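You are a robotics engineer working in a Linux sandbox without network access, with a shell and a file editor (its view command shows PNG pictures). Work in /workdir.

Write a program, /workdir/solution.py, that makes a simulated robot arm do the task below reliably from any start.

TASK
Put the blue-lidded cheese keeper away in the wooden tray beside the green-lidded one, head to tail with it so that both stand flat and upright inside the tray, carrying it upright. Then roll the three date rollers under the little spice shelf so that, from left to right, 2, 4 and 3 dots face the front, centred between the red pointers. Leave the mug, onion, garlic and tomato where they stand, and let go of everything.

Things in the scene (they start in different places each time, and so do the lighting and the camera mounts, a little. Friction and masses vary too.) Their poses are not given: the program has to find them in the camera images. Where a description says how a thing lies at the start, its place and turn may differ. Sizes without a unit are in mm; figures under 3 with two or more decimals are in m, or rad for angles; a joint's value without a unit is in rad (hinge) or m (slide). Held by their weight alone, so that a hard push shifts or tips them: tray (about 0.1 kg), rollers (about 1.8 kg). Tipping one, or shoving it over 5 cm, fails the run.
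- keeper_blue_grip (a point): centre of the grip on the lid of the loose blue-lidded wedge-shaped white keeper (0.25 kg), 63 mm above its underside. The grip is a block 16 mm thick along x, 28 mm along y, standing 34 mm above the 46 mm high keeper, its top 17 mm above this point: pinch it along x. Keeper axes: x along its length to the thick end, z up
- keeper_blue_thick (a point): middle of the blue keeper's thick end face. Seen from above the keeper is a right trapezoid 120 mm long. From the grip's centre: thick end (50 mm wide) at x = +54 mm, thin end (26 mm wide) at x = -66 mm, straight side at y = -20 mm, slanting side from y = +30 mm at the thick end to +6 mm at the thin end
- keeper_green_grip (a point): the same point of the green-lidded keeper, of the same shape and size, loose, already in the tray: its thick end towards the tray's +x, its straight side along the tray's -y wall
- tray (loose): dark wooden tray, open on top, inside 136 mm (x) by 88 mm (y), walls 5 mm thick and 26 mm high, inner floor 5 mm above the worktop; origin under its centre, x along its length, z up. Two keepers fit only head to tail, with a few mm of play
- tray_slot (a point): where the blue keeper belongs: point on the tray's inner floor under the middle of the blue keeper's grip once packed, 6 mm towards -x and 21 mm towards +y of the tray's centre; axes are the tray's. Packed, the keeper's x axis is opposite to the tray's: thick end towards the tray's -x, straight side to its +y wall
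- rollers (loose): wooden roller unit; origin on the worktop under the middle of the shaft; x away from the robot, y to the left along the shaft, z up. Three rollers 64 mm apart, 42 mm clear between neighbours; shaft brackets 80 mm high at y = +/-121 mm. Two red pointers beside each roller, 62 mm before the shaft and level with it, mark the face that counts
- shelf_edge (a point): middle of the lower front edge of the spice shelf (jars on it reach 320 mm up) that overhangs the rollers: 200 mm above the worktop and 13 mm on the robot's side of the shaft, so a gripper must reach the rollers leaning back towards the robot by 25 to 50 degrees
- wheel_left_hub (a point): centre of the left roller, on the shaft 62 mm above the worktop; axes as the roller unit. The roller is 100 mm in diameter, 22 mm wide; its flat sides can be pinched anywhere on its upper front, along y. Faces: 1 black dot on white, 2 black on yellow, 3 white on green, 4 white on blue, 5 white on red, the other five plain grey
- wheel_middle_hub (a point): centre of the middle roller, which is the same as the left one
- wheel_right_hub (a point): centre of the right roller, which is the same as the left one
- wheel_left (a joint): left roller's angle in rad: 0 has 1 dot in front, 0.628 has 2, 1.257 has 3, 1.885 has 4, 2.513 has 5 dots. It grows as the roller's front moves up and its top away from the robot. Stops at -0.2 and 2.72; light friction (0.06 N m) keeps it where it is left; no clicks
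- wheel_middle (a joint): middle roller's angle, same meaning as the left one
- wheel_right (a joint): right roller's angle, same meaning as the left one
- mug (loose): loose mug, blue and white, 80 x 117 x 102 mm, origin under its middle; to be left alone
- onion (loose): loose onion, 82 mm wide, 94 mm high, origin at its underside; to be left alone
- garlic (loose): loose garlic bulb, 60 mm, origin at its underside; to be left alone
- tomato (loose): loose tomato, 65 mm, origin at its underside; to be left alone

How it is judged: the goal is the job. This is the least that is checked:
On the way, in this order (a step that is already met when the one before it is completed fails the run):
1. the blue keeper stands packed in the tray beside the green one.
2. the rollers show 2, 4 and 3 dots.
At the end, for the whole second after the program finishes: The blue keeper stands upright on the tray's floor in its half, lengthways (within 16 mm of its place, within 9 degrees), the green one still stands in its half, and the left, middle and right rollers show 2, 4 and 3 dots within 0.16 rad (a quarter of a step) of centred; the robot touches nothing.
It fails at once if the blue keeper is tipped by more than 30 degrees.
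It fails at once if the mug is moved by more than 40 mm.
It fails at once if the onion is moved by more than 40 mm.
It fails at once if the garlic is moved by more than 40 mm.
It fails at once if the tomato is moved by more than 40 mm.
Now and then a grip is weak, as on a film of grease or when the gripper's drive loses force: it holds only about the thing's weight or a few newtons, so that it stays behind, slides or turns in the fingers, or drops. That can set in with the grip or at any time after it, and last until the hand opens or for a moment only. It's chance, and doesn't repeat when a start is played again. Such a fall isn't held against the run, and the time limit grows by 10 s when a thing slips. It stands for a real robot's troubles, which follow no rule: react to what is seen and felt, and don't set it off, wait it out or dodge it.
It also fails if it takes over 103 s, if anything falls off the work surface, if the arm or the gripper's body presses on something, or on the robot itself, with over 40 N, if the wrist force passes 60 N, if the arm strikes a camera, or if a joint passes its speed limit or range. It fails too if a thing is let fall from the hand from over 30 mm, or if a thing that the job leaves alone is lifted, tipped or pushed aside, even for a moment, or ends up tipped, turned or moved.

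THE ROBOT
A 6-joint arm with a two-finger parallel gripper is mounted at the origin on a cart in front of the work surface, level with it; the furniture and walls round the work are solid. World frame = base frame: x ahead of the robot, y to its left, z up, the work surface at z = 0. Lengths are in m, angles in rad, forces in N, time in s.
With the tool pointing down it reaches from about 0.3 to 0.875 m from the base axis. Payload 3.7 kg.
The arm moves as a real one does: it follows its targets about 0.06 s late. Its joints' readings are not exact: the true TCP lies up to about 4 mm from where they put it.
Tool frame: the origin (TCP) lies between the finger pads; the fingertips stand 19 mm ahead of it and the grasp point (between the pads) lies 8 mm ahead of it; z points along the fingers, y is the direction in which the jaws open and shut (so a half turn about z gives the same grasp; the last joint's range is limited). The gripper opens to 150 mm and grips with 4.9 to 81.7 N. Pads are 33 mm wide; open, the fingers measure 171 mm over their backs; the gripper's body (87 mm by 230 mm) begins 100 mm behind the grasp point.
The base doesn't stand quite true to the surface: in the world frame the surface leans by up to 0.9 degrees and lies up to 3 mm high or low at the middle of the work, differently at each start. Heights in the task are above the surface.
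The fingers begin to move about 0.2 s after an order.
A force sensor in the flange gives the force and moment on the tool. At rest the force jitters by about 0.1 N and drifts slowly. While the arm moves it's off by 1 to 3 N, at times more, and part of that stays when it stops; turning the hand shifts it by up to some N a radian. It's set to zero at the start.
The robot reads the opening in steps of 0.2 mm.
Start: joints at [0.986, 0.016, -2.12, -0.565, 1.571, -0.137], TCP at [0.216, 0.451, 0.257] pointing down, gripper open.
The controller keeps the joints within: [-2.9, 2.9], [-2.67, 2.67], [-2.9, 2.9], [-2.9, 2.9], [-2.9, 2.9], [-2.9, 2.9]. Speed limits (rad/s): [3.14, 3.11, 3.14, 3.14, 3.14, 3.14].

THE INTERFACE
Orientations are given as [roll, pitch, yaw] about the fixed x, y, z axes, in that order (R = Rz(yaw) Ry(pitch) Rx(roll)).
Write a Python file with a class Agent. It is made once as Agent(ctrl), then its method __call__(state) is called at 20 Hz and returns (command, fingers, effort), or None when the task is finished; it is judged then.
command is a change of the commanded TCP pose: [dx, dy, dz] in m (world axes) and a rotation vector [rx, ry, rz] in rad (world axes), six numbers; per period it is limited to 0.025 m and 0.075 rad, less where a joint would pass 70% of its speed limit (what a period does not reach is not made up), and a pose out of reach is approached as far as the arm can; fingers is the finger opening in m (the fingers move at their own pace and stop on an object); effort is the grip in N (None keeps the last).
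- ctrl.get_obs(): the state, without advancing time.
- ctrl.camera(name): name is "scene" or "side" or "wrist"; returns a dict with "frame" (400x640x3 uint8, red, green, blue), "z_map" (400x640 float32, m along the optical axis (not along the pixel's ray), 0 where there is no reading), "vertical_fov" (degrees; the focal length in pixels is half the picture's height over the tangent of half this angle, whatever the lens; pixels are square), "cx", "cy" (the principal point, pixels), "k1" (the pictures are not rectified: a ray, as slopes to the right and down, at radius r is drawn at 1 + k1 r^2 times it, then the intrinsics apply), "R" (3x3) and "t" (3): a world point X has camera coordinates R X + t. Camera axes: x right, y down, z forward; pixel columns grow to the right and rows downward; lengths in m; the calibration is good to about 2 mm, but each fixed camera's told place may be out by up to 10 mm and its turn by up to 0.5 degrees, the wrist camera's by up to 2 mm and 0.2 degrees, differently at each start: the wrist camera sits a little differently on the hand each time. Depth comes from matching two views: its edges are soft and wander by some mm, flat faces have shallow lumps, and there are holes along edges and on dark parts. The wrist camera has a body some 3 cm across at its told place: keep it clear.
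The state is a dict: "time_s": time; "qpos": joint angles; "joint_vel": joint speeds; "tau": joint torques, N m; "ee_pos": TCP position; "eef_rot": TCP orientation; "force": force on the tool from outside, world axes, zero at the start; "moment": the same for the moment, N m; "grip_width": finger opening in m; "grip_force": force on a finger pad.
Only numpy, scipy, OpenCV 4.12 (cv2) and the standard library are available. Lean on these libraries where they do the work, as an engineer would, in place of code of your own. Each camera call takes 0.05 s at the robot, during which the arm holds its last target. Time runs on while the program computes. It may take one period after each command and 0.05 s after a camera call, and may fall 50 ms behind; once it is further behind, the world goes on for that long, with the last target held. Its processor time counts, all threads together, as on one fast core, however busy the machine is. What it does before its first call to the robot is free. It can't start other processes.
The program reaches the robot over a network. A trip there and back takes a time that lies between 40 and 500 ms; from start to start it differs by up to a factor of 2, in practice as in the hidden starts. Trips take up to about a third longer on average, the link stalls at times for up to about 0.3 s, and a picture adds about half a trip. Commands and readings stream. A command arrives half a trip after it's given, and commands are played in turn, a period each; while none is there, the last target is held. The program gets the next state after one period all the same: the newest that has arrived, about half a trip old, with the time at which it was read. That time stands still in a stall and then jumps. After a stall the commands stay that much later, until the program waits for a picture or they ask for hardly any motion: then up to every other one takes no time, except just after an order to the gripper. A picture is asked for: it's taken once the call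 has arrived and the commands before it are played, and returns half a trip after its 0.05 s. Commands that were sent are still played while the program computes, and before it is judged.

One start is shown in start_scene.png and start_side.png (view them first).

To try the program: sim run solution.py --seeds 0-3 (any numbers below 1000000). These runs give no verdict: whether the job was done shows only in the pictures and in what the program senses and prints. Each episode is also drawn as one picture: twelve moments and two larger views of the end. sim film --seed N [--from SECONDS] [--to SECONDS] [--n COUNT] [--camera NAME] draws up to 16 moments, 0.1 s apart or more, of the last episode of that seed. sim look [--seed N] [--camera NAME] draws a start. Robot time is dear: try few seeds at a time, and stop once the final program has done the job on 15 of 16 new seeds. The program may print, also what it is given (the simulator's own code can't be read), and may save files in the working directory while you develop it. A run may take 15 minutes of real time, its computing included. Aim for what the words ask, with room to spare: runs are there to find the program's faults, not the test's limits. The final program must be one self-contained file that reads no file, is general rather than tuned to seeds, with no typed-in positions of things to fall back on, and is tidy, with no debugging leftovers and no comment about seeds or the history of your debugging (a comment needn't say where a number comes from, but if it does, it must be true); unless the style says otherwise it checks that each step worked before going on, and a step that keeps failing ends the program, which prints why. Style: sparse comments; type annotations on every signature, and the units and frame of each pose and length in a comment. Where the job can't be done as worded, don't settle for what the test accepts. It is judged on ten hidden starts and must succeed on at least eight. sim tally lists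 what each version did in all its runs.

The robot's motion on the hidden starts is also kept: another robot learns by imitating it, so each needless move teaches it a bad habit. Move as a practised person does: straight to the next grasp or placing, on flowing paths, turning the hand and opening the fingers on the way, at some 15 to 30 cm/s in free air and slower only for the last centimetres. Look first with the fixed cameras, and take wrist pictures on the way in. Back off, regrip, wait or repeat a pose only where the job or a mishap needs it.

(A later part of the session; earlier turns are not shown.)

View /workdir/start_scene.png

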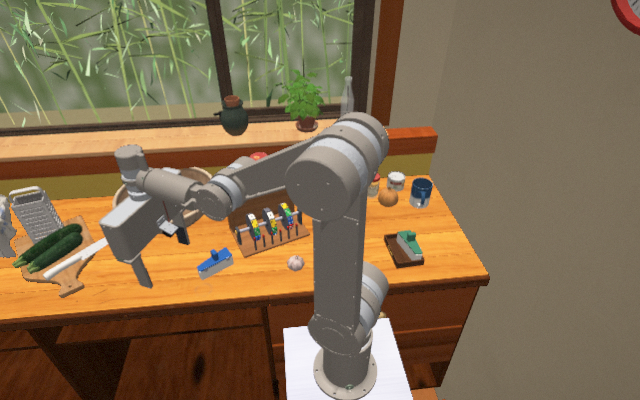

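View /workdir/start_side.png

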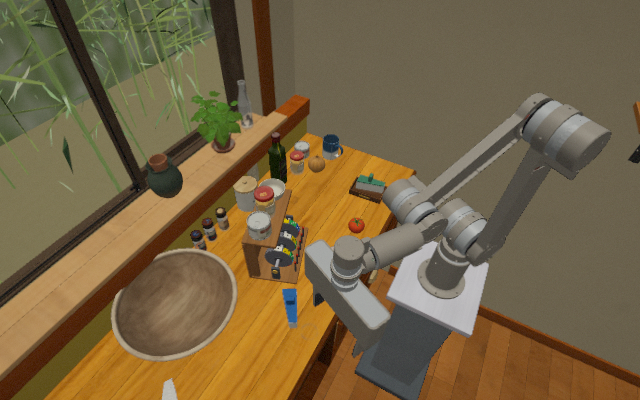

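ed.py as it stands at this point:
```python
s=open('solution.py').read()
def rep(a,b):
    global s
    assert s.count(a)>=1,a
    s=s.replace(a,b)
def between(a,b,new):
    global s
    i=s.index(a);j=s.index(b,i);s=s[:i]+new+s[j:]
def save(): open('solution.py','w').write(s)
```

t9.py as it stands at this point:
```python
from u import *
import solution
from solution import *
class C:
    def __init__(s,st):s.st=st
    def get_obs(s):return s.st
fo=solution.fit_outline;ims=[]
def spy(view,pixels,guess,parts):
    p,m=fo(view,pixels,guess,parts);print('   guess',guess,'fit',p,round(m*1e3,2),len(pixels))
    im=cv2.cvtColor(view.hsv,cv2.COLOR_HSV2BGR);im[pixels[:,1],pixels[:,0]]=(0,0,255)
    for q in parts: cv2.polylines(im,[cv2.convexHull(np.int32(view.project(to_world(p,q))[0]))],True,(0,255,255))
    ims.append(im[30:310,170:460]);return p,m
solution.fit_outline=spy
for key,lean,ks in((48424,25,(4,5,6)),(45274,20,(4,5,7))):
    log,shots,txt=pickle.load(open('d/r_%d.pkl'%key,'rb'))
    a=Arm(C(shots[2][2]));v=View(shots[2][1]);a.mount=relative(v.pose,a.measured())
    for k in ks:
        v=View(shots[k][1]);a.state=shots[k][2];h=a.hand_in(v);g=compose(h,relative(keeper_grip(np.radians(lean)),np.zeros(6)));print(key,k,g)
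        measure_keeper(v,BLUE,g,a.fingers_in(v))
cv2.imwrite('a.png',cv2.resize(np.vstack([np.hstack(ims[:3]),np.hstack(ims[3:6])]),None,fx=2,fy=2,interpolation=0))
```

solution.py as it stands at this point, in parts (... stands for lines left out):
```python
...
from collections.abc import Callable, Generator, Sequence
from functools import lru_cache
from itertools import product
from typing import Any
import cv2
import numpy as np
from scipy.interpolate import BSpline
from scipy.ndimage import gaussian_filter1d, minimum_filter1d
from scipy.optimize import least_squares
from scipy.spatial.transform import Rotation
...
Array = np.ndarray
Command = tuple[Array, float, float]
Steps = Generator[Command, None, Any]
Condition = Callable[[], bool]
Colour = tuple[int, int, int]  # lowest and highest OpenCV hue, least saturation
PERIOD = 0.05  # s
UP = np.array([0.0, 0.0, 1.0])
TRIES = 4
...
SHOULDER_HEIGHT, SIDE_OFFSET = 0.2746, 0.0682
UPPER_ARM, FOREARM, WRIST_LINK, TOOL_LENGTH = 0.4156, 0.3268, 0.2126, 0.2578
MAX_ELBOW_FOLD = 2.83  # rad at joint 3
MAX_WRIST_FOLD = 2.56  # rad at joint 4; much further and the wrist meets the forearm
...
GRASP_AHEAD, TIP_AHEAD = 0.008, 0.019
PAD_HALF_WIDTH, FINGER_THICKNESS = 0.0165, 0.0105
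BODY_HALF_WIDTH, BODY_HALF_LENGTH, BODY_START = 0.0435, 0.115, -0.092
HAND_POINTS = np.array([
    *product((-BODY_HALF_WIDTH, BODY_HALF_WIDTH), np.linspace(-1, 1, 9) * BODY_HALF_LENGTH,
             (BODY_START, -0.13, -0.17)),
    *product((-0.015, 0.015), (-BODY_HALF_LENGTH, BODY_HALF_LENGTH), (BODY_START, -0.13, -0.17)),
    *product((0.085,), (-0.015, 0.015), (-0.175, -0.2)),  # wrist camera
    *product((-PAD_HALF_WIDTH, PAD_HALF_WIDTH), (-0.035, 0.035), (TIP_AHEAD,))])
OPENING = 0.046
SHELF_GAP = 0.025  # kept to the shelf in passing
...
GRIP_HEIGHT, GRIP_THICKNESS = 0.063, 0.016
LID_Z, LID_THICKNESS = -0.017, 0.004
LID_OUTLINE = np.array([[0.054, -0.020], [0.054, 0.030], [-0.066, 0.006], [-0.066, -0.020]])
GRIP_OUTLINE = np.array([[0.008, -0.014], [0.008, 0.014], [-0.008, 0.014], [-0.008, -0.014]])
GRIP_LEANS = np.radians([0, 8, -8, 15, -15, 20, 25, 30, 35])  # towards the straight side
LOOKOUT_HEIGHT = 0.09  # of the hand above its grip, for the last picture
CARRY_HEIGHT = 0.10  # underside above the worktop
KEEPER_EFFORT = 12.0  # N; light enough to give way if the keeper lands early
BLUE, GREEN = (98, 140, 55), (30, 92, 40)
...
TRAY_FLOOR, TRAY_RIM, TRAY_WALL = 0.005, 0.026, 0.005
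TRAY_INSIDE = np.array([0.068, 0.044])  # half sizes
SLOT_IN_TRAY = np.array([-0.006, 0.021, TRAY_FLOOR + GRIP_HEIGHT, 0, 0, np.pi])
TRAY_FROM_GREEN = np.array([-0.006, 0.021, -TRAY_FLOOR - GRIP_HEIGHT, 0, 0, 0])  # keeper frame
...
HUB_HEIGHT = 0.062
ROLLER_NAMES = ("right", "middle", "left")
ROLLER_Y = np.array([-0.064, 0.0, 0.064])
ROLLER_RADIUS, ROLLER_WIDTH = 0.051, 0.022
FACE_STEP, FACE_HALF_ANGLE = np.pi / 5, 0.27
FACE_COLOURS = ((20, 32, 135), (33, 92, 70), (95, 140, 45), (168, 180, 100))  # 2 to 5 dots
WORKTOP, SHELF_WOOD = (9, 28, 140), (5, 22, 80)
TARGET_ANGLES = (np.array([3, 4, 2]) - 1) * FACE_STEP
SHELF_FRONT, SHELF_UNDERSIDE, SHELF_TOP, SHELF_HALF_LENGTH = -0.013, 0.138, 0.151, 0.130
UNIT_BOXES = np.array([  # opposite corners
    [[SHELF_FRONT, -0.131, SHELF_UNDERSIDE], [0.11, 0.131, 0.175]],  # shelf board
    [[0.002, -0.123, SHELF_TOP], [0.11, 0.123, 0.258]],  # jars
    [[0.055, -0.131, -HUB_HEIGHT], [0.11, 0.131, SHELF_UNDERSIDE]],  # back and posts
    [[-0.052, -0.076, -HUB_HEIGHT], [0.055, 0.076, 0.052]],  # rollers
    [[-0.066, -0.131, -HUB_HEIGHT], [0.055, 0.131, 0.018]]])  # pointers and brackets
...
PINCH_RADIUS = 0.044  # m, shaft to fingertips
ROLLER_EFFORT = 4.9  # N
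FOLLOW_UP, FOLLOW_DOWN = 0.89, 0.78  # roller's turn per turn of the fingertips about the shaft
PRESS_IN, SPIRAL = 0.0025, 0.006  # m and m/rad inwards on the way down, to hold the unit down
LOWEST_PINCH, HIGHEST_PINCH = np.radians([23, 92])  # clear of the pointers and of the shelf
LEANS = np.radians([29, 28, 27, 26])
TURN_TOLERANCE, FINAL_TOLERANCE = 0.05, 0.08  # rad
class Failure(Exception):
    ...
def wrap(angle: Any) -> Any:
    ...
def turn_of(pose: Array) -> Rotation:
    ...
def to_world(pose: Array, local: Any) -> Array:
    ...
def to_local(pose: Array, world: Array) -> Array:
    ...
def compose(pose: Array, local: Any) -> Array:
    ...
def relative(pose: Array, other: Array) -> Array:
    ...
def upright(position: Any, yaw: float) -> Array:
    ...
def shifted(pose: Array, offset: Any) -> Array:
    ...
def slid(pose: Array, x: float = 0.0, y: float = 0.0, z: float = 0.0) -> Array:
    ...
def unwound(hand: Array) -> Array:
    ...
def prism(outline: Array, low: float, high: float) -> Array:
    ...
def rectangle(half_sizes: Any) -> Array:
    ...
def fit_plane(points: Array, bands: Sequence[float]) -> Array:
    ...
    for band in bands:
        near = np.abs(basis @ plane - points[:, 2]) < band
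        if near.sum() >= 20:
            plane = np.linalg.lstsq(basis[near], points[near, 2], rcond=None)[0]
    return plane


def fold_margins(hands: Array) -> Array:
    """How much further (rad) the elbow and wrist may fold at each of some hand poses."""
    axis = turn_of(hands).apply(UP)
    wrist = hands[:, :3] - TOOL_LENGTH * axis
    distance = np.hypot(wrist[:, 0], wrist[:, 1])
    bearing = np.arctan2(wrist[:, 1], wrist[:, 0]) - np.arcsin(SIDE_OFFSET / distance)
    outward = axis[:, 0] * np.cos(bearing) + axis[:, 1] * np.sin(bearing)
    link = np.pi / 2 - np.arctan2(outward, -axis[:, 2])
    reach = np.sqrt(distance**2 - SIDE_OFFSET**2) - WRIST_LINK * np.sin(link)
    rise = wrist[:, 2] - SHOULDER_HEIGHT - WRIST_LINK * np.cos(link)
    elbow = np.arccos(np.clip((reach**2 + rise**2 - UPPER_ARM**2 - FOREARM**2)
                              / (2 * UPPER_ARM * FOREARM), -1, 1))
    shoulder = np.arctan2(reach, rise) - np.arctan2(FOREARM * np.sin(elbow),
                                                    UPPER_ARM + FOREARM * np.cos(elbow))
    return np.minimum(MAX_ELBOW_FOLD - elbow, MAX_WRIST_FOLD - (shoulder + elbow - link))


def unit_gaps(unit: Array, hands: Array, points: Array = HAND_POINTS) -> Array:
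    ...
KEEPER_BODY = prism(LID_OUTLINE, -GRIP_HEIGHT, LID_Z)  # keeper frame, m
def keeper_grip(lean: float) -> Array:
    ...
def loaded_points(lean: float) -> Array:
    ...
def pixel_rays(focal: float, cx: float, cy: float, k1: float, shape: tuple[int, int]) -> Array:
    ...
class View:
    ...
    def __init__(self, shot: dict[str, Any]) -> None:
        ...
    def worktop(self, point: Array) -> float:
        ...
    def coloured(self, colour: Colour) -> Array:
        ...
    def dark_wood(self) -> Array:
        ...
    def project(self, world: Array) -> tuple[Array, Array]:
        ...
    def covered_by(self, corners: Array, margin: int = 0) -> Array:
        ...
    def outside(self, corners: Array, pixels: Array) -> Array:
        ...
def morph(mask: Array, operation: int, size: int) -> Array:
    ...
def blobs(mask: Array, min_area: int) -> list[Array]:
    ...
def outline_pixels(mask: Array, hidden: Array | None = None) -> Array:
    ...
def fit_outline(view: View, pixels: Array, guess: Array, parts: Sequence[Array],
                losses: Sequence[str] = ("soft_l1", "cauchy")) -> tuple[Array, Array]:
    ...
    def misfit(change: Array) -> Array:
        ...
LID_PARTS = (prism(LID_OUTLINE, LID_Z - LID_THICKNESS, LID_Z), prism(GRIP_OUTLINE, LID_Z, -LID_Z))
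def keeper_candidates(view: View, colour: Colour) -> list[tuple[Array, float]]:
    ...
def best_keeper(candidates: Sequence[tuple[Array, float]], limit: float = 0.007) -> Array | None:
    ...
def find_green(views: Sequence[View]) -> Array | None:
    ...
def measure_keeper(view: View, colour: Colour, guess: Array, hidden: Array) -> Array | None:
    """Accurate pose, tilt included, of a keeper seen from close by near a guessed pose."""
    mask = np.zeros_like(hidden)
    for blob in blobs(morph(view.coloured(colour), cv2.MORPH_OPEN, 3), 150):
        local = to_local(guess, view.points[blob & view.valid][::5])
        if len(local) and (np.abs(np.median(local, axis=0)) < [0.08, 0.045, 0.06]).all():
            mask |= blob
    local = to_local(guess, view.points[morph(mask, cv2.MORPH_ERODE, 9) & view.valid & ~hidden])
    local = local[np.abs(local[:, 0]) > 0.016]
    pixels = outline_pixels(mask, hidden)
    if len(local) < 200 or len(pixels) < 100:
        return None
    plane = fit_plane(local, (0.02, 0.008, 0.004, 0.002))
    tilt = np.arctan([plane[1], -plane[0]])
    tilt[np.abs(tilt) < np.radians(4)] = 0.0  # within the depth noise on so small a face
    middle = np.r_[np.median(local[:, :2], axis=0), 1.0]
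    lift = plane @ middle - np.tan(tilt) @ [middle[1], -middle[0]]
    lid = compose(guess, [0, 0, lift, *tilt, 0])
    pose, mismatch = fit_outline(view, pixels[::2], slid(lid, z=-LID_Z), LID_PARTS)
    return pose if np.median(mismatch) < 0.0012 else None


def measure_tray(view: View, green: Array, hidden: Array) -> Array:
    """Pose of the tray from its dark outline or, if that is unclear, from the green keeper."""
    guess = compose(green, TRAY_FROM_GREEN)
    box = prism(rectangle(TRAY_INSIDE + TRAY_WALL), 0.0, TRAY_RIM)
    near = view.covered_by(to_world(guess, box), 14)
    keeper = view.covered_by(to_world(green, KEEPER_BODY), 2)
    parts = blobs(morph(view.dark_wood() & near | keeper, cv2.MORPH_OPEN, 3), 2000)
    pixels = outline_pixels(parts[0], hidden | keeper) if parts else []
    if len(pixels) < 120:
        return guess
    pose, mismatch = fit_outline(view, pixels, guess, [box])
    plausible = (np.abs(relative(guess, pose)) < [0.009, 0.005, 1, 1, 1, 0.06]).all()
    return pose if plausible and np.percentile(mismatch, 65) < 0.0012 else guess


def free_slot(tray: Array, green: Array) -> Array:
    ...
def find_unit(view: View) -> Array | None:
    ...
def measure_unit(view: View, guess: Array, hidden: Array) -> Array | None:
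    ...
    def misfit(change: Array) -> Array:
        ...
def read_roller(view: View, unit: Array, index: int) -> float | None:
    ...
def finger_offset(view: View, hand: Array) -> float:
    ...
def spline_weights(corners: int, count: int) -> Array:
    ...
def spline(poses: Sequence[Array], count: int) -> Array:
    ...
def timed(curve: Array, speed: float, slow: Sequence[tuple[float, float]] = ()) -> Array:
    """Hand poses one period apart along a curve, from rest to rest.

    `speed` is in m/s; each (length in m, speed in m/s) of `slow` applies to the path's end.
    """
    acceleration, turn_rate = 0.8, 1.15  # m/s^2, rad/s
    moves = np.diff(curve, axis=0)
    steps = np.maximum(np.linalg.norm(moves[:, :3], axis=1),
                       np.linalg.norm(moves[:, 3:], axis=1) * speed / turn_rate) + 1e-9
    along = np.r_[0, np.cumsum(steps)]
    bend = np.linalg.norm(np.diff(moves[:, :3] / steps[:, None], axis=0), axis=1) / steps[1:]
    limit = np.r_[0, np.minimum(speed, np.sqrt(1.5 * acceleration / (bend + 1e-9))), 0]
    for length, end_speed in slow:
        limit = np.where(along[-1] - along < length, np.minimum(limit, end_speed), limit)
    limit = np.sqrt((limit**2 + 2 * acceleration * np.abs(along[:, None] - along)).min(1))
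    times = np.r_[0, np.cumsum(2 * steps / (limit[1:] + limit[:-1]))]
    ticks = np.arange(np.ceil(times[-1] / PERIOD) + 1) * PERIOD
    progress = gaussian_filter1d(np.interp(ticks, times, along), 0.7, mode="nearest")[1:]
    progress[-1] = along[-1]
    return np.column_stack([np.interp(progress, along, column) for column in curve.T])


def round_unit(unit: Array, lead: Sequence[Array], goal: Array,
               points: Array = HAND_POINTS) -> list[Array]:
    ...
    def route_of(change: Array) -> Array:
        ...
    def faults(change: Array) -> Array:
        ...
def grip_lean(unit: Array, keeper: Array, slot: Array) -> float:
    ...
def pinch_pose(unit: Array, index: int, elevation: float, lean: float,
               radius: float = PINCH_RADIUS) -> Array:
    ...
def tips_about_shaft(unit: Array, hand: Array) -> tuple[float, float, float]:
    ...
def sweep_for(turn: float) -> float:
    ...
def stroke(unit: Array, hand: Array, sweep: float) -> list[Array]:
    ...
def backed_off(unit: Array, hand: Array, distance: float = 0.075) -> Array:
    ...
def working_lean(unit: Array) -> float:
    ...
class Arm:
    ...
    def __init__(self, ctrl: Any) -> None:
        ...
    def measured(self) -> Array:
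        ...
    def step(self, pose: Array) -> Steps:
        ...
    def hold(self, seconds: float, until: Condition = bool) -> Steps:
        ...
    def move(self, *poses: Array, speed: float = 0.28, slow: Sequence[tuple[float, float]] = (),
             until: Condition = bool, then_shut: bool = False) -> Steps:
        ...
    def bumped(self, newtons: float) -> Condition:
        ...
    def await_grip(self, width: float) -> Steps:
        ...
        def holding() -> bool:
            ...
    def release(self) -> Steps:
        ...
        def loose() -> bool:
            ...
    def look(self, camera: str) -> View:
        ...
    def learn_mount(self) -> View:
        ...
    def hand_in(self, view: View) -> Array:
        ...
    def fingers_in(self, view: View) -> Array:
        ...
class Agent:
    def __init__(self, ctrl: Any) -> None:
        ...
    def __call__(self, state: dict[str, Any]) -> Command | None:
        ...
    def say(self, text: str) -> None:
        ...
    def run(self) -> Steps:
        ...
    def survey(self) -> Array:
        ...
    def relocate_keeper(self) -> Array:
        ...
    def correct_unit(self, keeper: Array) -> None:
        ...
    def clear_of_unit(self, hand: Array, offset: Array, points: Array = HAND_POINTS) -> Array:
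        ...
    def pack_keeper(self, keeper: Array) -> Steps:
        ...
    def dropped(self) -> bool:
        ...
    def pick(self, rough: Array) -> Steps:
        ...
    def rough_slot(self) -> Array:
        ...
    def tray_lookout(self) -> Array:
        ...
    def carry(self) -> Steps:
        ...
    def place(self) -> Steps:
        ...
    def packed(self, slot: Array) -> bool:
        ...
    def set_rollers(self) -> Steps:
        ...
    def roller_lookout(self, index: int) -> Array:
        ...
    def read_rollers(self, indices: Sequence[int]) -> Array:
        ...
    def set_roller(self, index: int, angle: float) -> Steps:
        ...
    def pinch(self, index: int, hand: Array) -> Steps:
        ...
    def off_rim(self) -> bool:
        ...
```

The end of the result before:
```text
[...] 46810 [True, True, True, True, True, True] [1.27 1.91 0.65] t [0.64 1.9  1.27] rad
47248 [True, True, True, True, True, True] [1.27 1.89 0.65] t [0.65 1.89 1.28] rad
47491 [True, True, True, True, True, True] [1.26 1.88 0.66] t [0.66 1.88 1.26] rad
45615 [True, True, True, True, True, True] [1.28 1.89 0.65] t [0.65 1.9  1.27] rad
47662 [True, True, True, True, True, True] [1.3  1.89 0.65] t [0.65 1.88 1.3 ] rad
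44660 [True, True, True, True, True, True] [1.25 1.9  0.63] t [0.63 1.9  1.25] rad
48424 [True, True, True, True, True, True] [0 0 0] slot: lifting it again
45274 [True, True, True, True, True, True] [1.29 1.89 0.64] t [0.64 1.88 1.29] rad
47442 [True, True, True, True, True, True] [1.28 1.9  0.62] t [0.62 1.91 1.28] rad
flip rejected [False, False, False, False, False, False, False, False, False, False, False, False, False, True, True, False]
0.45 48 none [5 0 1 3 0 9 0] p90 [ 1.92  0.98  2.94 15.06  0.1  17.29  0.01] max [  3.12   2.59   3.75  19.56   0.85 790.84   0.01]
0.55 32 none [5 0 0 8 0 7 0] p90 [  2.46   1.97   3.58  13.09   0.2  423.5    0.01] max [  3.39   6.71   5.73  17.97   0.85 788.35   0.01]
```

```bash
cd /workdir; python3 - <<'E'
from ed import *
rep("""    pixels = outline_pixels(mask, hidden)
    if len(local) < 200 or len(pixels) < 100:
        return None
""","""    if len(local) < 200:
        return None
""")
between("    lid = compose(guess, [0, 0, lift","def measure_tray",'''    lid = compose(guess, [0, 0, lift, *tilt, 0])
    # Where glare bleaches the lid, the colour ends but the flat surface goes on.
    normal = turn_of(lid).apply(UP)
    level = np.abs(cv2.transform(view.points, np.r_[normal, -normal @ lid[:3]][None])) < 0.003
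    bleached = morph(morph(level & ~mask, cv2.MORPH_ERODE, 5), cv2.MORPH_DILATE, 11)
    pixels = outline_pixels(mask, hidden | bleached)[::2]
    if len(pixels) < 50:
        return None
    pose, mismatch = fit_outline(view, pixels, slid(lid, z=-LID_Z), LID_PARTS)
    end_for_end = fit_outline(view, pixels, compose(pose, upright([-0.012, 0, 0], np.pi)), LID_PARTS)[1]
    fits = np.median(mismatch) < 0.0012 and mismatch.mean() < 1.5 * end_for_end.mean()
    return pose if fits else None


''')
save()
E
OMP_NUM_THREADS=1 python3 t10.py | tail -3; python3 t9.py | grep guess | cut -c95-; cat solution.py wrap.py > dev.py; sim run dev.py --seeds 107,128
```

```text
flip rejected [True, True, True, True, True, True, True, True, True, True, True, True, True, True, True, True]
0.45 48 none [0 0 0 3 0 9 0] p90 [ 2.02  1.12  3.02 15.06  0.1  17.29  0.01] max [  3.08   2.6    3.75  19.56   0.85 790.84   0.01]
0.55 32 none [0 0 0 8 0 7 0] p90 [  2.68   1.94   3.21  13.09   0.2  423.5    0.01] max [  3.06   6.71   5.95  17.97   0.85 788.35   0.01]
seed 107: ran (24.81 s, 0.21 s of it while the program computed)
  peaks (forces smoothed over 0.04 s; joint_speed as a share of its limit): {'wrist_N': 9.89, 'joint_speed': 0.67}
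  printed:
      9.3 s: keeper off its slot by [ 0.3 -0.5  0.2] mm, [ 0.   0.  -0.1] degrees
     11.8 s: rollers, left to right, at [1.64 1.04 1.94] rad
     14.1 s: right roller turned -0.68 rad, now off by +0.00
     17.2 s: middle roller turned +0.83 rad, now off by -0.01
     20.5 s: left roller turned -0.91 rad, now off by +0.10
     22.1 s: left roller turned -0.13 rad, now off by -0.03
     23.4 s: rollers, left to right, at [0.6  1.88 1.26] rad
     23.4 s: done
    key 48424 unit [ 0.527 -0.006  0.062  0.     0.     0.072] shift [ -4.1   2.8 -15.7] green [ 0.558 -0.381  0.071  0.     0.     0.24 ] griplean 25 lean 27.0 qmin [-0.63 -0.02 -2.83 -2.61  1.26 -0.47] pics 12
seed 128: ran (22.5 s, 0.3 s of it while the program computed)
  peaks (forces smoothed over 0.04 s; joint_speed as a share of its limit): {'wrist_N': 7.89, 'joint_speed': 0.35}
  printed:
      8.9 s: keeper off its slot by [ 0.7 -0.3  0.3] mm, [ 0.   0.  -0.4] degrees
     11.5 s: rollers, left to right, at [1.28 1.38 1.79] rad
     13.8 s: right roller turned -0.49 rad, now off by +0.04
     16.5 s: middle roller turned +0.51 rad, now off by +0.01
     19.4 s: left roller turned -0.59 rad, now off by +0.06
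     19.9 s: left roller turned -0.04 rad, now off by +0.02
     21.1 s: rollers, left to right, at [0.65 1.89 1.29] rad
     21.1 s: done
    key 45274 unit [0.53  0.15  0.064 0.    0.    0.187] shift [ -3.9   4.9 -22.7] green [ 0.541 -0.247  0.069  0.     0.     0.153] griplean 25 lean 29.0 qmin [-0.33  0.02 -2.8  -2.56  1.16 -0.24] pics 12
seed 107 drawn, picture: /workdir/pics/film_90_107.png
seed 128 drawn, picture: /workdir/pics/film_90_128.png
2 run
Traceback (most recent call last):
  File "/workdir/t9.py", line 19, in <module>
    measure_keeper(v,BLUE,g,a.fingers_in(v))
    ~~~~~~~~~~~~~~^^^^^^^^^^^^^^^^^^^^^^^^^^
  File "/workdir/solution.py", line 394, in measure_keeper
    pose, mismatch = fit_outline(view, pixels, slid(lid, z=-LID_Z), LID_PARTS)
                     ~~~~~~~~~~~^^^^^^^^^^^^^^^^^^^^^^^^^^^^^^^^^^^^^^^^^^^^^^
  File "/workdir/t9.py", line 9, in spy
    p,m=fo(view,pixels,guess,parts);print('   guess',guess,'fit',p,round(m*1e3,2),len(pixels))
                                                                   ~~~~~^^^^^^^^^
TypeError: type numpy.ndarray doesn't define __round__ method
```

```bash
cd /workdir; python3 - <<'E'
from ed import *
rep('''def fold_margins(hands: Array) -> Array:
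    """How much further (rad) the elbow and wrist may fold at each of some hand poses."""''','''def arm_folds(hands: Array) -> Array:
    """How far (rad) joints 2, 3 and 4 are bent at each of some hand poses."""''')
rep("""    return np.minimum(MAX_ELBOW_FOLD - elbow, MAX_WRIST_FOLD - (shoulder + elbow - link))
""",'''    return np.c_[shoulder, elbow, shoulder + elbow - link]


def fold_margins(hands: Array) -> Array:
    """How much further (rad) the elbow and wrist may fold at each of some hand poses."""
    return ([MAX_ELBOW_FOLD, MAX_WRIST_FOLD] - arm_folds(hands)[:, 1:]).min(1)
''')
between("    acceleration, turn_rate = 0.8","    along = np.r_",'''    acceleration, turn_rate, joint_rate = 0.8, 1.15, 1.5  # m/s^2, rad/s, rad/s
    moves = np.diff(curve, axis=0)
    steps = np.max([np.linalg.norm(moves[:, :3], axis=1),
                    np.linalg.norm(moves[:, 3:], axis=1) * speed / turn_rate,
                    np.abs(np.diff(arm_folds(curve), axis=0)).max(1) * speed / joint_rate], 0) + 1e-9
''')
save()
E
OMP_NUM_THREADS=1 python3 t2.py | tail -2; python3 - <<'E'
import ast,re
src=open('/workdir/solution.py').read();t=ast.parse(src)
for n in ast.walk(t):
    if isinstance(n,ast.FunctionDef):
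        if n.returns is None or any(a.annotation is None and a.arg!='self' for a in n.args.args): print('unannotated',n.name)
names=set(re.findall(r'\b[A-Z][A-Z_]{2,}\b',src))|{n.name for n in ast.walk(t) if isinstance(n,ast.FunctionDef)}
print('unused',[n for n in names if len(re.findall(r'\b%s\b'%n,src))<2], max(map(len,src.splitlines())))
E
sed -n '95,720p' solution.py
```

```text
 [  0.    45.   262.8   -2.12   0.21   2.01  -0.44  94.97  -2.32   0.45 189.48   3.38  30.48  -2.42   0.48 195.18   9.69]
 [ 35.    91.63 326.74  -2.12   0.48 196.29  -0.39 184.88  -2.09   0.48 232.95  68.17  31.24  -2.34   0.48 236.81  14.48]]
unused ['MORPH_GRADIENT', 'MORPH_DILATE', 'CC_STAT_AREA', 'MORPH_CLOSE', 'CHAIN_APPROX_NONE', 'TCP', '__call__', 'RETR_EXTERNAL'] 104
class Failure(Exception):
    """A step that cannot be completed."""


# ---------------------------------------------------------------- geometry

def wrap(angle: Any) -> Any:
    return (angle + np.pi) % (2 * np.pi) - np.pi


def turn_of(pose: Array) -> Rotation:
    return Rotation.from_euler("xyz", pose[..., 3:])


def to_world(pose: Array, local: Any) -> Array:
    """Points in the frame of `pose` -> world frame, m."""
    return np.asarray(local, float) @ turn_of(pose).as_matrix().T + pose[:3]


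def to_local(pose: Array, world: Array) -> Array:
    """World points -> frame of `pose`, m."""
    return (world - pose[:3]) @ turn_of(pose).as_matrix()


def compose(pose: Array, local: Any) -> Array:
    """Pose given in the frame of `pose` -> world frame."""
    local = np.asarray(local, float)
    return np.r_[to_world(pose, local[:3]), (turn_of(pose) * turn_of(local)).as_euler("xyz")]


def relative(pose: Array, other: Array) -> Array:
    """World pose `other` -> frame of `pose`."""
    return np.r_[to_local(pose, other[:3]), (turn_of(pose).inv() * turn_of(other)).as_euler("xyz")]


def upright(position: Any, yaw: float) -> Array:
    """Level pose at a world position, m."""
    return np.r_[position, 0.0, 0.0, yaw]


def shifted(pose: Array, offset: Any) -> Array:
    """`pose` moved by an offset in world axes, m."""
    return pose + np.r_[offset, 0.0, 0.0, 0.0]


def slid(pose: Array, x: float = 0.0, y: float = 0.0, z: float = 0.0) -> Array:
    """`pose` moved along its own axes, m."""
    return shifted(pose, turn_of(pose).apply([x, y, z]))


def unwound(hand: Array) -> Array:
    """The same hand pose, its angles chosen to keep the last joint near mid-range."""
    bearing = np.arctan2(hand[1], hand[0])
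    return np.r_[hand[:3], hand[3] % (2 * np.pi), hand[4], bearing + wrap(hand[5] - bearing)]


def prism(outline: Array, low: float, high: float) -> Array:
    """Corners of an outline extruded between two heights; m, in the outline's frame."""
    return np.vstack([np.c_[outline, np.full(len(outline), z)] for z in (low, high)])


def rectangle(half_sizes: Any) -> Array:
    """Outline centred on the origin, m."""
    return np.array([[1, 1], [-1, 1], [-1, -1], [1, -1]]) * half_sizes


def fit_plane(points: Array, bands: Sequence[float]) -> Array:
    """(a, b, c) of z = a x + b y + c in the points' frame, fitted within narrowing bands (m)."""
    basis = np.c_[points[:, :2], np.ones(len(points))]
    plane = np.array([0.0, 0.0, np.median(points[:, 2])])
    for band in bands:
        near = np.abs(basis @ plane - points[:, 2]) < band
        if near.sum() >= 20:
            plane = np.linalg.lstsq(basis[near], points[near, 2], rcond=None)[0]
    return plane


def arm_folds(hands: Array) -> Array:
    """How far (rad) joints 2, 3 and 4 are bent at each of some hand poses."""
    axis = turn_of(hands).apply(UP)
    wrist = hands[:, :3] - TOOL_LENGTH * axis
    distance = np.hypot(wrist[:, 0], wrist[:, 1])
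    bearing = np.arctan2(wrist[:, 1], wrist[:, 0]) - np.arcsin(SIDE_OFFSET / distance)
    outward = axis[:, 0] * np.cos(bearing) + axis[:, 1] * np.sin(bearing)
    link = np.pi / 2 - np.arctan2(outward, -axis[:, 2])
    reach = np.sqrt(distance**2 - SIDE_OFFSET**2) - WRIST_LINK * np.sin(link)
    rise = wrist[:, 2] - SHOULDER_HEIGHT - WRIST_LINK * np.cos(link)
    elbow = np.arccos(np.clip((reach**2 + rise**2 - UPPER_ARM**2 - FOREARM**2)
                              / (2 * UPPER_ARM * FOREARM), -1, 1))
    shoulder = np.arctan2(reach, rise) - np.arctan2(FOREARM * np.sin(elbow),
                                                    UPPER_ARM + FOREARM * np.cos(elbow))
    return np.c_[shoulder, elbow, shoulder + elbow - link]


def fold_margins(hands: Array) -> Array:
    """How much further (rad) the elbow and wrist may fold at each of some hand poses."""
    return ([MAX_ELBOW_FOLD, MAX_WRIST_FOLD] - arm_folds(hands)[:, 1:]).min(1)


def unit_gaps(unit: Array, hands: Array, points: Array = HAND_POINTS) -> Array:
    """Signed distance (m) from tool-frame points to the rollers and shelf, at each hand pose."""
    world = turn_of(hands).as_matrix() @ points.T + hands[:, :3, None]
    local = turn_of(unit).as_matrix().T @ (world - unit[:3, None])
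    low, high = UNIT_BOXES.transpose(1, 0, 2)[:, :, None, :, None]
    beyond = np.maximum(low - local, local - high)
    distances = np.linalg.norm(np.maximum(beyond, 0), axis=2) + np.minimum(beyond.max(2), 0)
    return distances.min((0, 2))


KEEPER_BODY = prism(LID_OUTLINE, -GRIP_HEIGHT, LID_Z)  # keeper frame, m


def keeper_grip(lean: float) -> Array:
    """Hand pose in the keeper frame, leaning about the jaws' axis, the pads clear of the lid."""
    height = 0.001 + 0.7 * PAD_HALF_WIDTH * abs(np.sin(lean))
    return slid(np.array([0, 0, height, np.pi, -lean, np.pi / 2]), z=-GRASP_AHEAD)


def loaded_points(lean: float) -> Array:
    """Points on the hand and on the keeper it holds; tool frame, m."""
    return np.vstack([HAND_POINTS, to_local(keeper_grip(lean), KEEPER_BODY)])


# ---------------------------------------------------------------- perception

@lru_cache
def pixel_rays(focal: float, cx: float, cy: float, k1: float, shape: tuple[int, int]) -> Array:
    """Ray of each pixel in the camera frame, scaled to unit depth."""
    rows, cols = np.indices(shape, np.float32)
    x, y = (cols - cx) / focal, (rows - cy) / focal
    drawn, scale = x * x + y * y, np.float32(1.0)
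    for _ in range(5):
        scale = 1 / (1 + k1 * drawn * scale * scale)
    return np.dstack([x * scale, y * scale, np.ones_like(x)])


class View:
    """One picture, with the world point (m) and height over the worktop (m) of each pixel."""

    def __init__(self, shot: dict[str, Any]) -> None:
        self.depth = shot["z_map"]
        self.valid = self.depth > 0
        self.hsv = cv2.cvtColor(shot["frame"], cv2.COLOR_RGB2HSV)
        self.R, self.t, self.k1 = np.asarray(shot["R"]), np.asarray(shot["t"]), float(shot["k1"])
        self.eye = -self.R.T @ self.t
        self.pose = np.r_[self.eye, Rotation.from_matrix(self.R.T).as_euler("xyz")]
        self.centre = float(shot["cx"]), float(shot["cy"])
        self.focal = float(len(self.depth) / 2 / np.tan(np.radians(shot["vertical_fov"]) / 2))
        self.rays = pixel_rays(self.focal, *self.centre, self.k1, self.depth.shape)
        self.points = cv2.transform(self.rays * self.depth[..., None], np.c_[self.R.T, self.eye])
        bare = (self.coloured(WORKTOP) & self.valid & (np.abs(self.points[..., 2]) < 0.03))
        sample = self.points[::5, ::5][bare[::5, ::5]].astype(float)
        self.plane = fit_plane(sample, (0.01, 0.005, 0.003)) if len(sample) > 100 else np.zeros(3)
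        self.height = cv2.transform(self.points, np.r_[-self.plane[:2], 1, -self.plane[2]][None])
        self.wood_value = float(np.median(self.hsv[..., 2][bare])) if bare.any() else 0.0

    def worktop(self, point: Array) -> float:
        """World z of the worktop under a world point, m."""
        return float(self.plane[:2] @ point[:2] + self.plane[2])

    def coloured(self, colour: Colour) -> Array:
        low, high, saturation = colour
        return cv2.inRange(self.hsv, (low, saturation, 25), (high, 255, 255)) > 0

    def dark_wood(self) -> Array:
        return cv2.inRange(self.hsv, (0, 50, 0), (24, 255, int(0.62 * self.wood_value))) > 0

    def project(self, world: Array) -> tuple[Array, Array]:
        """World points (m) -> pixel (column, row) and depth (m)."""
        camera = world @ self.R.T + self.t
        slope = camera[..., :2] / camera[..., 2:]
        drawn = slope * (1 + self.k1 * np.minimum((slope**2).sum(-1, keepdims=True), 1.5))
        return self.centre + self.focal * drawn, camera[..., 2]

    def covered_by(self, corners: Array, margin: int = 0) -> Array:
        """Mask of a convex body (world corners, m), grown by a margin in pixels."""
        hull = cv2.convexHull(np.int32(np.round(self.project(corners)[0])))
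        mask = cv2.fillConvexPoly(np.zeros(self.depth.shape, np.uint8), hull, 1)
        return cv2.polylines(mask, [hull], True, 1, 2 * margin + 1) > 0

    def outside(self, corners: Array, pixels: Array) -> Array:
        """Signed distance (px) of pixels from the outline of a convex body (world corners, m)."""
        camera = corners @ self.R.T + self.t
        slopes = camera[:, :2] / camera[:, 2:]
        hull = slopes[cv2.convexHull(np.float32(slopes), returnPoints=False)[:, 0]]
        edges = np.roll(hull, -1, 0) - hull
        normals = edges[:, ::-1] * [1, -1] / np.linalg.norm(edges, axis=1, keepdims=True)
        seen = self.rays[pixels[:, 1], pixels[:, 0], :2]
        return self.focal * (seen @ normals.T - (normals * hull).sum(1)).max(1)


def morph(mask: Array, operation: int, size: int) -> Array:
    return cv2.morphologyEx(mask.astype(np.uint8), operation, np.ones((size, size), np.uint8)) > 0


def blobs(mask: Array, min_area: int) -> list[Array]:
    """Connected parts of a mask, largest first."""
    _, labels, stats, _ = cv2.connectedComponentsWithStats(mask.astype(np.uint8))
    areas = stats[1:, cv2.CC_STAT_AREA]
    return [labels == i + 1 for i in np.argsort(-areas)[:12] if areas[i] >= min_area]


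def outline_pixels(mask: Array, hidden: Array | None = None) -> Array:
    """(column, row) along a mask's outer edges, except at the border and in hidden parts."""
    contours, _ = cv2.findContours(mask.astype(np.uint8), cv2.RETR_EXTERNAL, cv2.CHAIN_APPROX_NONE)
    pixels = np.vstack([np.empty((0, 1, 2), int), *contours])[:, 0]
    pixels = pixels[((pixels > 1) & (pixels < np.array(mask.shape[::-1]) - 2)).all(1)]
    return pixels if hidden is None else pixels[~hidden[pixels[:, 1], pixels[:, 0]]]


def fit_outline(view: View, pixels: Array, guess: Array, parts: Sequence[Array],
                losses: Sequence[str] = ("soft_l1", "cauchy")) -> tuple[Array, Array]:
    """Slides and turns a pose in its own plane until its convex parts (m) match the pixels.

    Returns the pose and each pixel's mismatch in m.
    """
    axes = turn_of(guess).as_matrix()

    def misfit(change: Array) -> Array:
        turn = axes @ cv2.Rodrigues(UP * change[2])[0]
        origin = guess[:3] + axes[:, :2] @ change[:2]
        return np.min([view.outside(part @ turn.T + origin, pixels) for part in parts], 0) + 0.5

    change = np.zeros(3)
    for loss in losses:
        change = least_squares(misfit, change, loss=loss, x_scale=[1, 1, 25], ftol=1e-3, max_nfev=20).x
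    pixel_size = np.linalg.norm(guess[:3] - view.eye) / view.focal
    return compose(guess, upright([*change[:2], 0], change[2])), np.abs(misfit(change)) * pixel_size


LID_PARTS = (prism(LID_OUTLINE, LID_Z - LID_THICKNESS, LID_Z), prism(GRIP_OUTLINE, LID_Z, -LID_Z))


def keeper_candidates(view: View, colour: Colour) -> list[tuple[Array, float]]:
    """Possible poses of a standing keeper with this lid colour, each with its mismatch in m.

    A lid seen only in part counts as a worse match.
    """
    found = []
    for blob in blobs(view.coloured(colour), 60):
        points, heights = view.points[blob & view.valid], view.height[blob & view.valid]
        if len(points) < 50 or not 0.03 < np.median(heights) < 0.12:
            continue
        lid = points[np.abs(heights - np.median(heights)) < 0.015].astype(float)
        if len(lid) < 25:
            continue
        middle = np.median(lid, axis=0)
        variances, axes = np.linalg.eigh(np.cov(lid[:, :2].T))
        if not 0.02 < np.sqrt(variances[1]) < 0.05:
            continue
        yaw, pixels = np.arctan2(axes[1, 1], axes[0, 1]), outline_pixels(blob)
        if len(pixels) < 20:
            continue
        for flip in (0, np.pi):
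            guess = upright(middle - LID_Z * UP, yaw + flip)
            pose, mismatch = fit_outline(view, pixels, guess, LID_PARTS, ["soft_l1"])
            whole = cv2.contourArea(np.float32(view.project(to_world(pose, KEEPER_BODY[4:]))[0]))
            found.append((pose, mismatch.mean() + 0.006 * max(0.0, 0.85 - blob.sum() / whole)))
    return found


def best_keeper(candidates: Sequence[tuple[Array, float]], limit: float = 0.007) -> Array | None:
    """Pose of the best match, if its mismatch is under the limit (m)."""
    pose, mismatch = min(candidates, key=lambda fit: fit[1], default=(None, np.inf))
    return pose if mismatch < limit else None


def find_green(views: Sequence[View]) -> Array | None:
    """Pose of the green keeper, which has the tray's empty half on its slanting side."""
    candidates = []
    for view in views:
        dark = view.points[view.dark_wood() & view.valid & (np.abs(view.height) < 0.035)]
        for pose, mismatch in keeper_candidates(view, GREEN):
            local = to_local(pose, dark)
            across = local[(np.abs(local[:, :2]) < 0.075).all(1), 1]
            if len(across) > 20 and across.mean() > 0:
                candidates.append((pose, mismatch))
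    return best_keeper(candidates)


def measure_keeper(view: View, colour: Colour, guess: Array, hidden: Array) -> Array | None:
    """Accurate pose, tilt included, of a keeper seen from close by near a guessed pose."""
    mask = np.zeros_like(hidden)
    for blob in blobs(morph(view.coloured(colour), cv2.MORPH_OPEN, 3), 150):
        local = to_local(guess, view.points[blob & view.valid][::5])
        if len(local) and (np.abs(np.median(local, axis=0)) < [0.08, 0.045, 0.06]).all():
            mask |= blob
    local = to_local(guess, view.points[morph(mask, cv2.MORPH_ERODE, 9) & view.valid & ~hidden])
    local = local[np.abs(local[:, 0]) > 0.016]
    if len(local) < 200:
        return None
    plane = fit_plane(local, (0.02, 0.008, 0.004, 0.002))
    tilt = np.arctan([plane[1], -plane[0]])
    tilt[np.abs(tilt) < np.radians(4)] = 0.0  # within the depth noise on so small a face
    middle = np.r_[np.median(local[:, :2], axis=0), 1.0]
    lift = plane @ middle - np.tan(tilt) @ [middle[1], -middle[0]]
    lid = compose(guess, [0, 0, lift, *tilt, 0])
    # Where glare bleaches the lid, the colour ends but the flat surface goes on.
    normal = turn_of(lid).apply(UP)
    level = np.abs(cv2.transform(view.points, np.r_[normal, -normal @ lid[:3]][None])) < 0.003
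    bleached = morph(morph(level & ~mask, cv2.MORPH_ERODE, 5), cv2.MORPH_DILATE, 11)
    pixels = outline_pixels(mask, hidden | bleached)[::2]
    if len(pixels) < 50:
        return None
    pose, mismatch = fit_outline(view, pixels, slid(lid, z=-LID_Z), LID_PARTS)
    end_for_end = fit_outline(view, pixels, compose(pose, upright([-0.012, 0, 0], np.pi)), LID_PARTS)[1]
    fits = np.median(mismatch) < 0.0012 and mismatch.mean() < 1.5 * end_for_end.mean()
< truncated lines 311-342 >
..., from the front edge and left end of the shelf."""
    faces = view.points[(view.coloured(FACE_COLOURS[0]) | view.coloured(FACE_COLOURS[1]))
                        & view.valid & (np.abs(view.height - HUB_HEIGHT - 0.02) < 0.04)]
    board = (view.coloured(SHELF_WOOD) & view.valid
             & (np.abs(view.height - HUB_HEIGHT - SHELF_TOP) < 0.012))
    yaws = np.radians(np.arange(-45, 45.1, 0.5))
    rounding = 0.004  # m; the board's top ends this far short of its front
    best, best_votes = None, 5
    for blob in blobs(morph(board, cv2.MORPH_CLOSE, 3), 150):
        points = view.points[blob & board][:, :2].astype(float)
        points = points[::len(points) // 800 + 1]
        ahead = points @ np.array([np.cos(yaws), np.sin(yaws)])
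        fronts = np.percentile(ahead, 1.5, axis=0)
        i = np.argmax(gaussian_filter1d((ahead < fronts + 0.008).mean(0), 2))
        right, left = np.percentile(points @ [-np.sin(yaws[i]), np.cos(yaws[i])], [1, 99])
        if not 1.0 < (left - right) / SHELF_HALF_LENGTH < 2.4:
            continue
        hub = to_world(upright(np.zeros(3), yaws[i]),
                       [fronts[i] - rounding - SHELF_FRONT, left - SHELF_HALF_LENGTH, 0])
        pose = upright(hub + UP * (view.worktop(hub) + HUB_HEIGHT), yaws[i])
        votes = (np.abs(to_local(pose, faces)) < [0.08, 0.11, 0.08]).all(1).sum()
        if votes > best_votes:
            best, best_votes = pose, votes
    return best


def measure_unit(view: View, guess: Array, hidden: Array) -> Array | None:
    """Pose of the roller frame that puts the three discs on the depth picture."""
    steps = cv2.morphologyEx(view.depth, cv2.MORPH_GRADIENT, np.ones((3, 3), np.uint8))
    usable = view.valid & (steps < 0.012) & ~hidden
    local = to_local(guess, view.points[::3, ::3][usable[::3, ::3]])
    local = local[(np.hypot(local[:, 0], local[:, 2]) < 0.075) & (np.abs(local[:, 1]) < 0.1)
                  & (local[:, 2] > -0.03)]
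    if len(local) < 150:
        return None

    def misfit(change: Array) -> Array:
        x, y, z = ((local - change[:3]) @ cv2.Rodrigues(UP * change[3])[0]).T
        radial = np.hypot(x, z) - ROLLER_RADIUS
        axial = np.abs(y[:, None] - ROLLER_Y).min(1) - ROLLER_WIDTH / 2
        return np.maximum(radial, axial)

    starts = [np.array([x, y, 0, 0]) for x in (-0.012, 0, 0.012) for y in np.arange(-4, 5) * 0.006]
    change = min(starts, key=lambda start: np.minimum(np.abs(misfit(start)), 0.01).sum())
    for scale in (0.003, 0.001):
        fit = least_squares(misfit, change, loss="cauchy", f_scale=scale, x_scale=[1, 1, 1, 15],
                            ftol=1e-4, max_nfev=20)
        change = fit.x
    if np.median(np.abs(fit.fun)) > 0.0025:
        return None
    return compose(guess, upright(change[:3], change[3]))


def read_roller(view: View, unit: Array, index: int) -> float | None:
    """A roller's joint angle, by matching the colours along its rim to the row of faces."""
    elevations = np.arange(-0.3, 2.5, 0.01)
    normals = np.c_[-np.cos(elevations), np.zeros_like(elevations), np.sin(elevations)]
    lanes = np.outer(ROLLER_Y[index] + np.linspace(-0.007, 0.007, 7), [0, 1, 0])
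    local = ROLLER_RADIUS * normals[:, None] + lanes
    pixels, depths = view.project(to_world(unit, local))
    pixels = np.float32(pixels)
    hue, saturation, value = cv2.split(cv2.remap(view.hsv, pixels, None, cv2.INTER_NEAREST))
    seen_depths = cv2.remap(view.depth, pixels, None, cv2.INTER_NEAREST)
    sight = to_local(unit, view.eye) - local
    facing = (sight * normals[:, None]).sum(-1) / np.linalg.norm(sight, axis=-1)
    weights = np.where((facing > 0.25) & (np.abs(seen_depths - depths) < 0.012), facing, 0.0)
    if weights.sum() < 200:
        return None
    labels = np.zeros(hue.shape, int)  # 0 stands for white and grey alike
    hue = np.where(hue < 5, 175, hue)
    for face, (low, high, least) in enumerate(FACE_COLOURS, 1):
        labels[(hue >= low) & (hue <= high) & (saturation > least) & (value > 40)] = face
    votes = np.array([(weights * (labels == face)).sum(1) for face in range(len(FACE_COLOURS) + 1)])
    angles = np.arange(-0.25, 2.8, 0.005)
    offsets = angles[:, None] - elevations
    faces = np.round(offsets / FACE_STEP).astype(int)
    painted = (np.abs(offsets - faces * FACE_STEP) < FACE_HALF_ANGLE) & (faces <= len(FACE_COLOURS))
    expected = np.where(painted, np.maximum(faces, 0), 0)
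    match = votes[expected, np.arange(len(elevations))].sum(1) / weights.sum()
    # Shading hides the white face's brightness, but not the step down at its upper edge.
    shade = np.log(np.median(value, axis=1) + 1.0)
    clear = minimum_filter1d((weights > 0).any(1).astype(int), 17)
    edge = -clear * gaussian_filter1d(shade, 4, order=1)
    score = gaussian_filter1d(match, 3) + 3 * np.interp(angles + FACE_HALF_ANGLE, elevations, edge)
    best = score.argmax()
    return float(angles[best]) if match[best] > 0.65 else None


def finger_offset(view: View, hand: Array) -> float:
    """Where the wrist camera sees the middle between the open fingers along tool y, m."""
    local = to_local(hand, view.points[view.valid & (view.depth < 0.2)][::3])
    sides = local[(np.abs(local - [PAD_HALF_WIDTH, 0, -0.065]) < [0.005, 0.05, 0.012]).all(1), 1]
    if min((sides > 0).sum(), (sides < 0).sum()) < 30:
        return 0.0
    return float(np.median(sides[sides > 0]) + np.median(sides[sides < 0])) / 2


# ---------------------------------------------------------------- motion

def spline_weights(corners: int, count: int) -> Array:
    """Weights that blend the corners of a route into evenly spaced samples of a smooth curve."""
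    degree = min(2, corners - 1)
    knots = np.r_[np.zeros(degree), np.linspace(0, 1, corners - degree + 1), np.ones(degree)]
    return BSpline(knots, np.eye(corners), degree)(np.linspace(0, 1, count))


def spline(poses: Sequence[Array], count: int) -> Array:
    """Hand poses along a curve from the first pose to the last that rounds the corners between."""
    return spline_weights(len(poses), count) @ np.array([unwound(pose) for pose in poses])


def timed(curve: Array, speed: float, slow: Sequence[tuple[float, float]] = ()) -> Array:
    """Hand poses one period apart along a curve, from rest to rest.

    `speed` is in m/s; each (length in m, speed in m/s) of `slow` applies to the path's end.
    """
    acceleration, turn_rate, joint_rate = 0.8, 1.15, 1.5  # m/s^2, rad/s, rad/s
    moves = np.diff(curve, axis=0)
    steps = np.max([np.linalg.norm(moves[:, :3], axis=1),
                    np.linalg.norm(moves[:, 3:], axis=1) * speed / turn_rate,
                    np.abs(np.diff(arm_folds(curve), axis=0)).max(1) * speed / joint_rate], 0) + 1e-9
    along = np.r_[0, np.cumsum(steps)]
    bend = np.linalg.norm(np.diff(moves[:, :3] / steps[:, None], axis=0), axis=1) / steps[1:]
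    limit = np.r_[0, np.minimum(speed, np.sqrt(1.5 * acceleration / (bend + 1e-9))), 0]
    for length, end_speed in slow:
        limit = np.where(along[-1] - along < length, np.minimum(limit, end_speed), limit)
    limit = np.sqrt((limit**2 + 2 * acceleration * np.abs(along[:, None] - along)).min(1))
    times = np.r_[0, np.cumsum(2 * steps / (limit[1:] + limit[:-1]))]
    ticks = np.arange(np.ceil(times[-1] / PERIOD) + 1) * PERIOD
    progress = gaussian_filter1d(np.interp(ticks, times, along), 0.7, mode="nearest")[1:]
    progress[-1] = along[-1]
    return np.column_stack([np.interp(progress, along, column) for column in curve.T])


def round_unit(unit: Array, lead: Sequence[Array], goal: Array,
               points: Array = HAND_POINTS) -> list[Array]:
    """Hand poses that continue those in `lead` to the goal, passing in front of the shelf.

    Three corners are moved off the straight line just enough to keep the tool-frame points (m)
    clear of the shelf and the arm from folding too far.
    """
    lead, goal = np.array([unwound(pose) for pose in lead]), unwound(goal)
    ends = np.array([lead[0], goal])
    straight = lead[-1] + np.outer([0.2, 0.5, 0.8], goal - lead[-1])
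    weights = spline_weights(len(lead) + 4, 32)
    from_ends = np.linalg.norm((weights @ np.vstack([lead, straight, goal]))[:, None, :2]
                               - ends[:, :2], axis=2)
    wanted_gaps = np.minimum(SHELF_GAP, (0.8 * unit_gaps(unit, ends, points) + 0.1 * from_ends).min(1))
    wanted_margin = min(0.02, fold_margins(ends).min())

    def route_of(change: Array) -> Array:
        offsets = change.reshape(3, 4)  # x, y, z in m, and a share of the turn
        corners = straight + np.c_[offsets[:, :3], np.outer(offsets[:, 3], (goal - lead[-1])[3:])]
        return np.vstack([lead, corners, goal])

    def faults(change: Array) -> Array:
        curve = weights @ route_of(change)
        offsets = np.pad(change.reshape(3, 4), ((1, 1), (0, 0))) * [1, 1, 3, 0.2]
        return np.r_[25 * np.maximum(wanted_gaps - unit_gaps(unit, curve, points), 0),
                     8 * np.maximum(wanted_margin - fold_margins(curve), 0),
                     np.diff(offsets, axis=0).ravel()]

    if faults(np.zeros(12)).max() == 0:
        return list(route_of(np.zeros(12))[1:])
    front = np.maximum(to_local(unit, straight[:, :3])[:, 0] + 0.15, 0)
    guess = np.c_[np.outer(front, turn_of(unit).apply([-1, 0, 0])[:2]), np.full((3, 2), 0.005)]
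    bounds = np.tile([[-0.4, -0.4, 0, -0.5], [0.4, 0.4, 0.12, 0.6]], 3)
    route = route_of(least_squares(faults, guess.ravel(), bounds=bounds, ftol=0.01, max_nfev=25,
                                   x_scale=np.tile([1, 1, 1, 5], 3)).x)
    curve = spline(route, 80)
    if unit_gaps(unit, curve, points).min() <= 0 or fold_margins(curve).min() < -0.06:
        raise Failure("the hand has no clear way past the spice shelf")
    return list(route[1:])


def grip_lean(unit: Array, keeper: Array, slot: Array) -> float:
    """Least lean of the hand that clears the shelf at the keeper's pose and at the slot's."""
    best, best_gap = None, 0.0
    for lean in GRIP_LEANS:
        grip = keeper_grip(lean)
        hands = [shifted(compose(place, grip), UP * rise)
                 for place in (keeper, slot) for rise in np.linspace(0, CARRY_HEIGHT, 5)]
        hands = np.array([*hands, slid(hands[0], z=-LOOKOUT_HEIGHT)])
        gap = unit_gaps(unit, hands).min()
        if gap > best_gap and fold_margins(hands).min() > -0.03:
            best, best_gap = float(lean), gap
            if gap >= SHELF_GAP:
                break
    if best is None:
        raise Failure("the shelf leaves no room for the hand at the keeper or at the tray")
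    return best


def pinch_pose(unit: Array, index: int, elevation: float, lean: float,
               radius: float = PINCH_RADIUS) -> Array:
    """Hand pose with the fingertips on a roller's sides, `radius` m from the shaft."""
    tips = [-radius * np.cos(elevation), ROLLER_Y[index], radius * np.sin(elevation)]
    return slid(compose(unit, [*tips, np.pi, -lean, 0]), z=-TIP_AHEAD)


def tips_about_shaft(unit: Array, hand: Array) -> tuple[float, float, float]:
    """The fingertips' radius (m), elevation and y (m) in the roller frame."""
    x, y, z = to_local(unit, slid(hand, z=TIP_AHEAD)[:3])
    return float(np.hypot(x, z)), float(np.arctan2(z, -x)), float(y)


def sweep_for(turn: float) -> float:
    """Change of the fingertips' elevation that turns a roller by an angle."""
    return turn / (FOLLOW_UP if turn > 0 else FOLLOW_DOWN)


def stroke(unit: Array, hand: Array, sweep: float) -> list[Array]:
    """Hand poses that take the fingertips round the shaft without turning the hand."""
    radius, elevation, _ = tips_about_shaft(unit, hand)
    angles = np.linspace(0, sweep, 13)
    down = np.maximum(-angles, 0)
    radii = radius - SPIRAL * down - PRESS_IN * (elevation > np.pi / 4) * np.minimum(down / 0.1, 1)
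    tips = radii[:, None] * np.c_[-np.cos(elevation + angles), 0 * angles, np.sin(elevation + angles)]
    return [shifted(hand, offset) for offset in turn_of(unit).apply(tips[1:] - tips[0])]


def backed_off(unit: Array, hand: Array, distance: float = 0.075) -> Array:
    """Hand pose drawn back along the fingers until their tips are `distance` m from the shaft."""
    return slid(hand, z=to_local(hand, unit[:3])[2] - TIP_AHEAD - distance)


def working_lean(unit: Array) -> float:
    """Greatest of the leans at which the arm reaches all rollers without folding too far."""
    for lean in LEANS:
        hands = [backed_off(unit, pinch_pose(unit, index, LOWEST_PINCH, lean)) for index in (0, 2)]
        if fold_margins(np.array(hands)).min() > 0:
            break
    return float(lean)


class Arm:
    """Streams hand poses and finger orders, one command per period."""

    def __init__(self, ctrl: Any) -> None:
        self.ctrl = ctrl
        self.state = ctrl.get_obs()
        self.pose = self.measured()  # the hand pose last commanded
        self.opening = float(self.state["grip_width"])  # m
        self.effort = KEEPER_EFFORT  # N
        self.mount = np.zeros(6)  # hand pose in the wrist camera's frame

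    def measured(self) -> Array:
        """Hand pose as last read."""
        return unwound(np.r_[self.state["ee_pos"], self.state["eef_rot"]])

    def step(self, pose: Array) -> Steps:
        turn = (turn_of(pose) * turn_of(self.pose).inv()).as_rotvec()
        change, self.pose = np.r_[pose[:3] - self.pose[:3], turn], pose
        yield change, self.opening, self.effort

    def hold(self, seconds: float, until: Condition = bool) -> Steps:
        """Keeps still; returns whether `until` came true."""
        for _ in range(round(seconds / PERIOD)):
            if until():
                break
            yield from self.step(self.pose)
        return until()

    def move(self, *poses: Array, speed: float = 0.28, slow: Sequence[tuple[float, float]] = (),
             until: Condition = bool, then_shut: bool = False) -> Steps:
        """Moves past the hand poses to the last one; returns whether `until` cut it short."""
        path = timed(spline([self.pose, *poses], 200), speed, slow)
        for i, pose in enumerate(path):
            if until():
                return True
            if then_shut and len(path) - i <= 3:  # the fingers start late
                self.opening = 0.0
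            yield from self.step(pose)
        return False

    def bumped(self, newtons: float) -> Condition:
        """Test for a change in the force on the tool from now on."""
        before = np.array(self.state["force"])
        return lambda: bool(np.linalg.norm(self.state["force"] - before) > newtons)

    def await_grip(self, width: float) -> Steps:
        """Waits for the shutting fingers; returns whether they hold something `width` m thick."""
        def holding() -> bool:
            return abs(self.state["grip_width"] - width) < 0.004 and self.state["grip_force"] > 0.5

        yield from self.hold(1.5, lambda: holding() or self.state["grip_width"] < width / 2)
        return holding()
```

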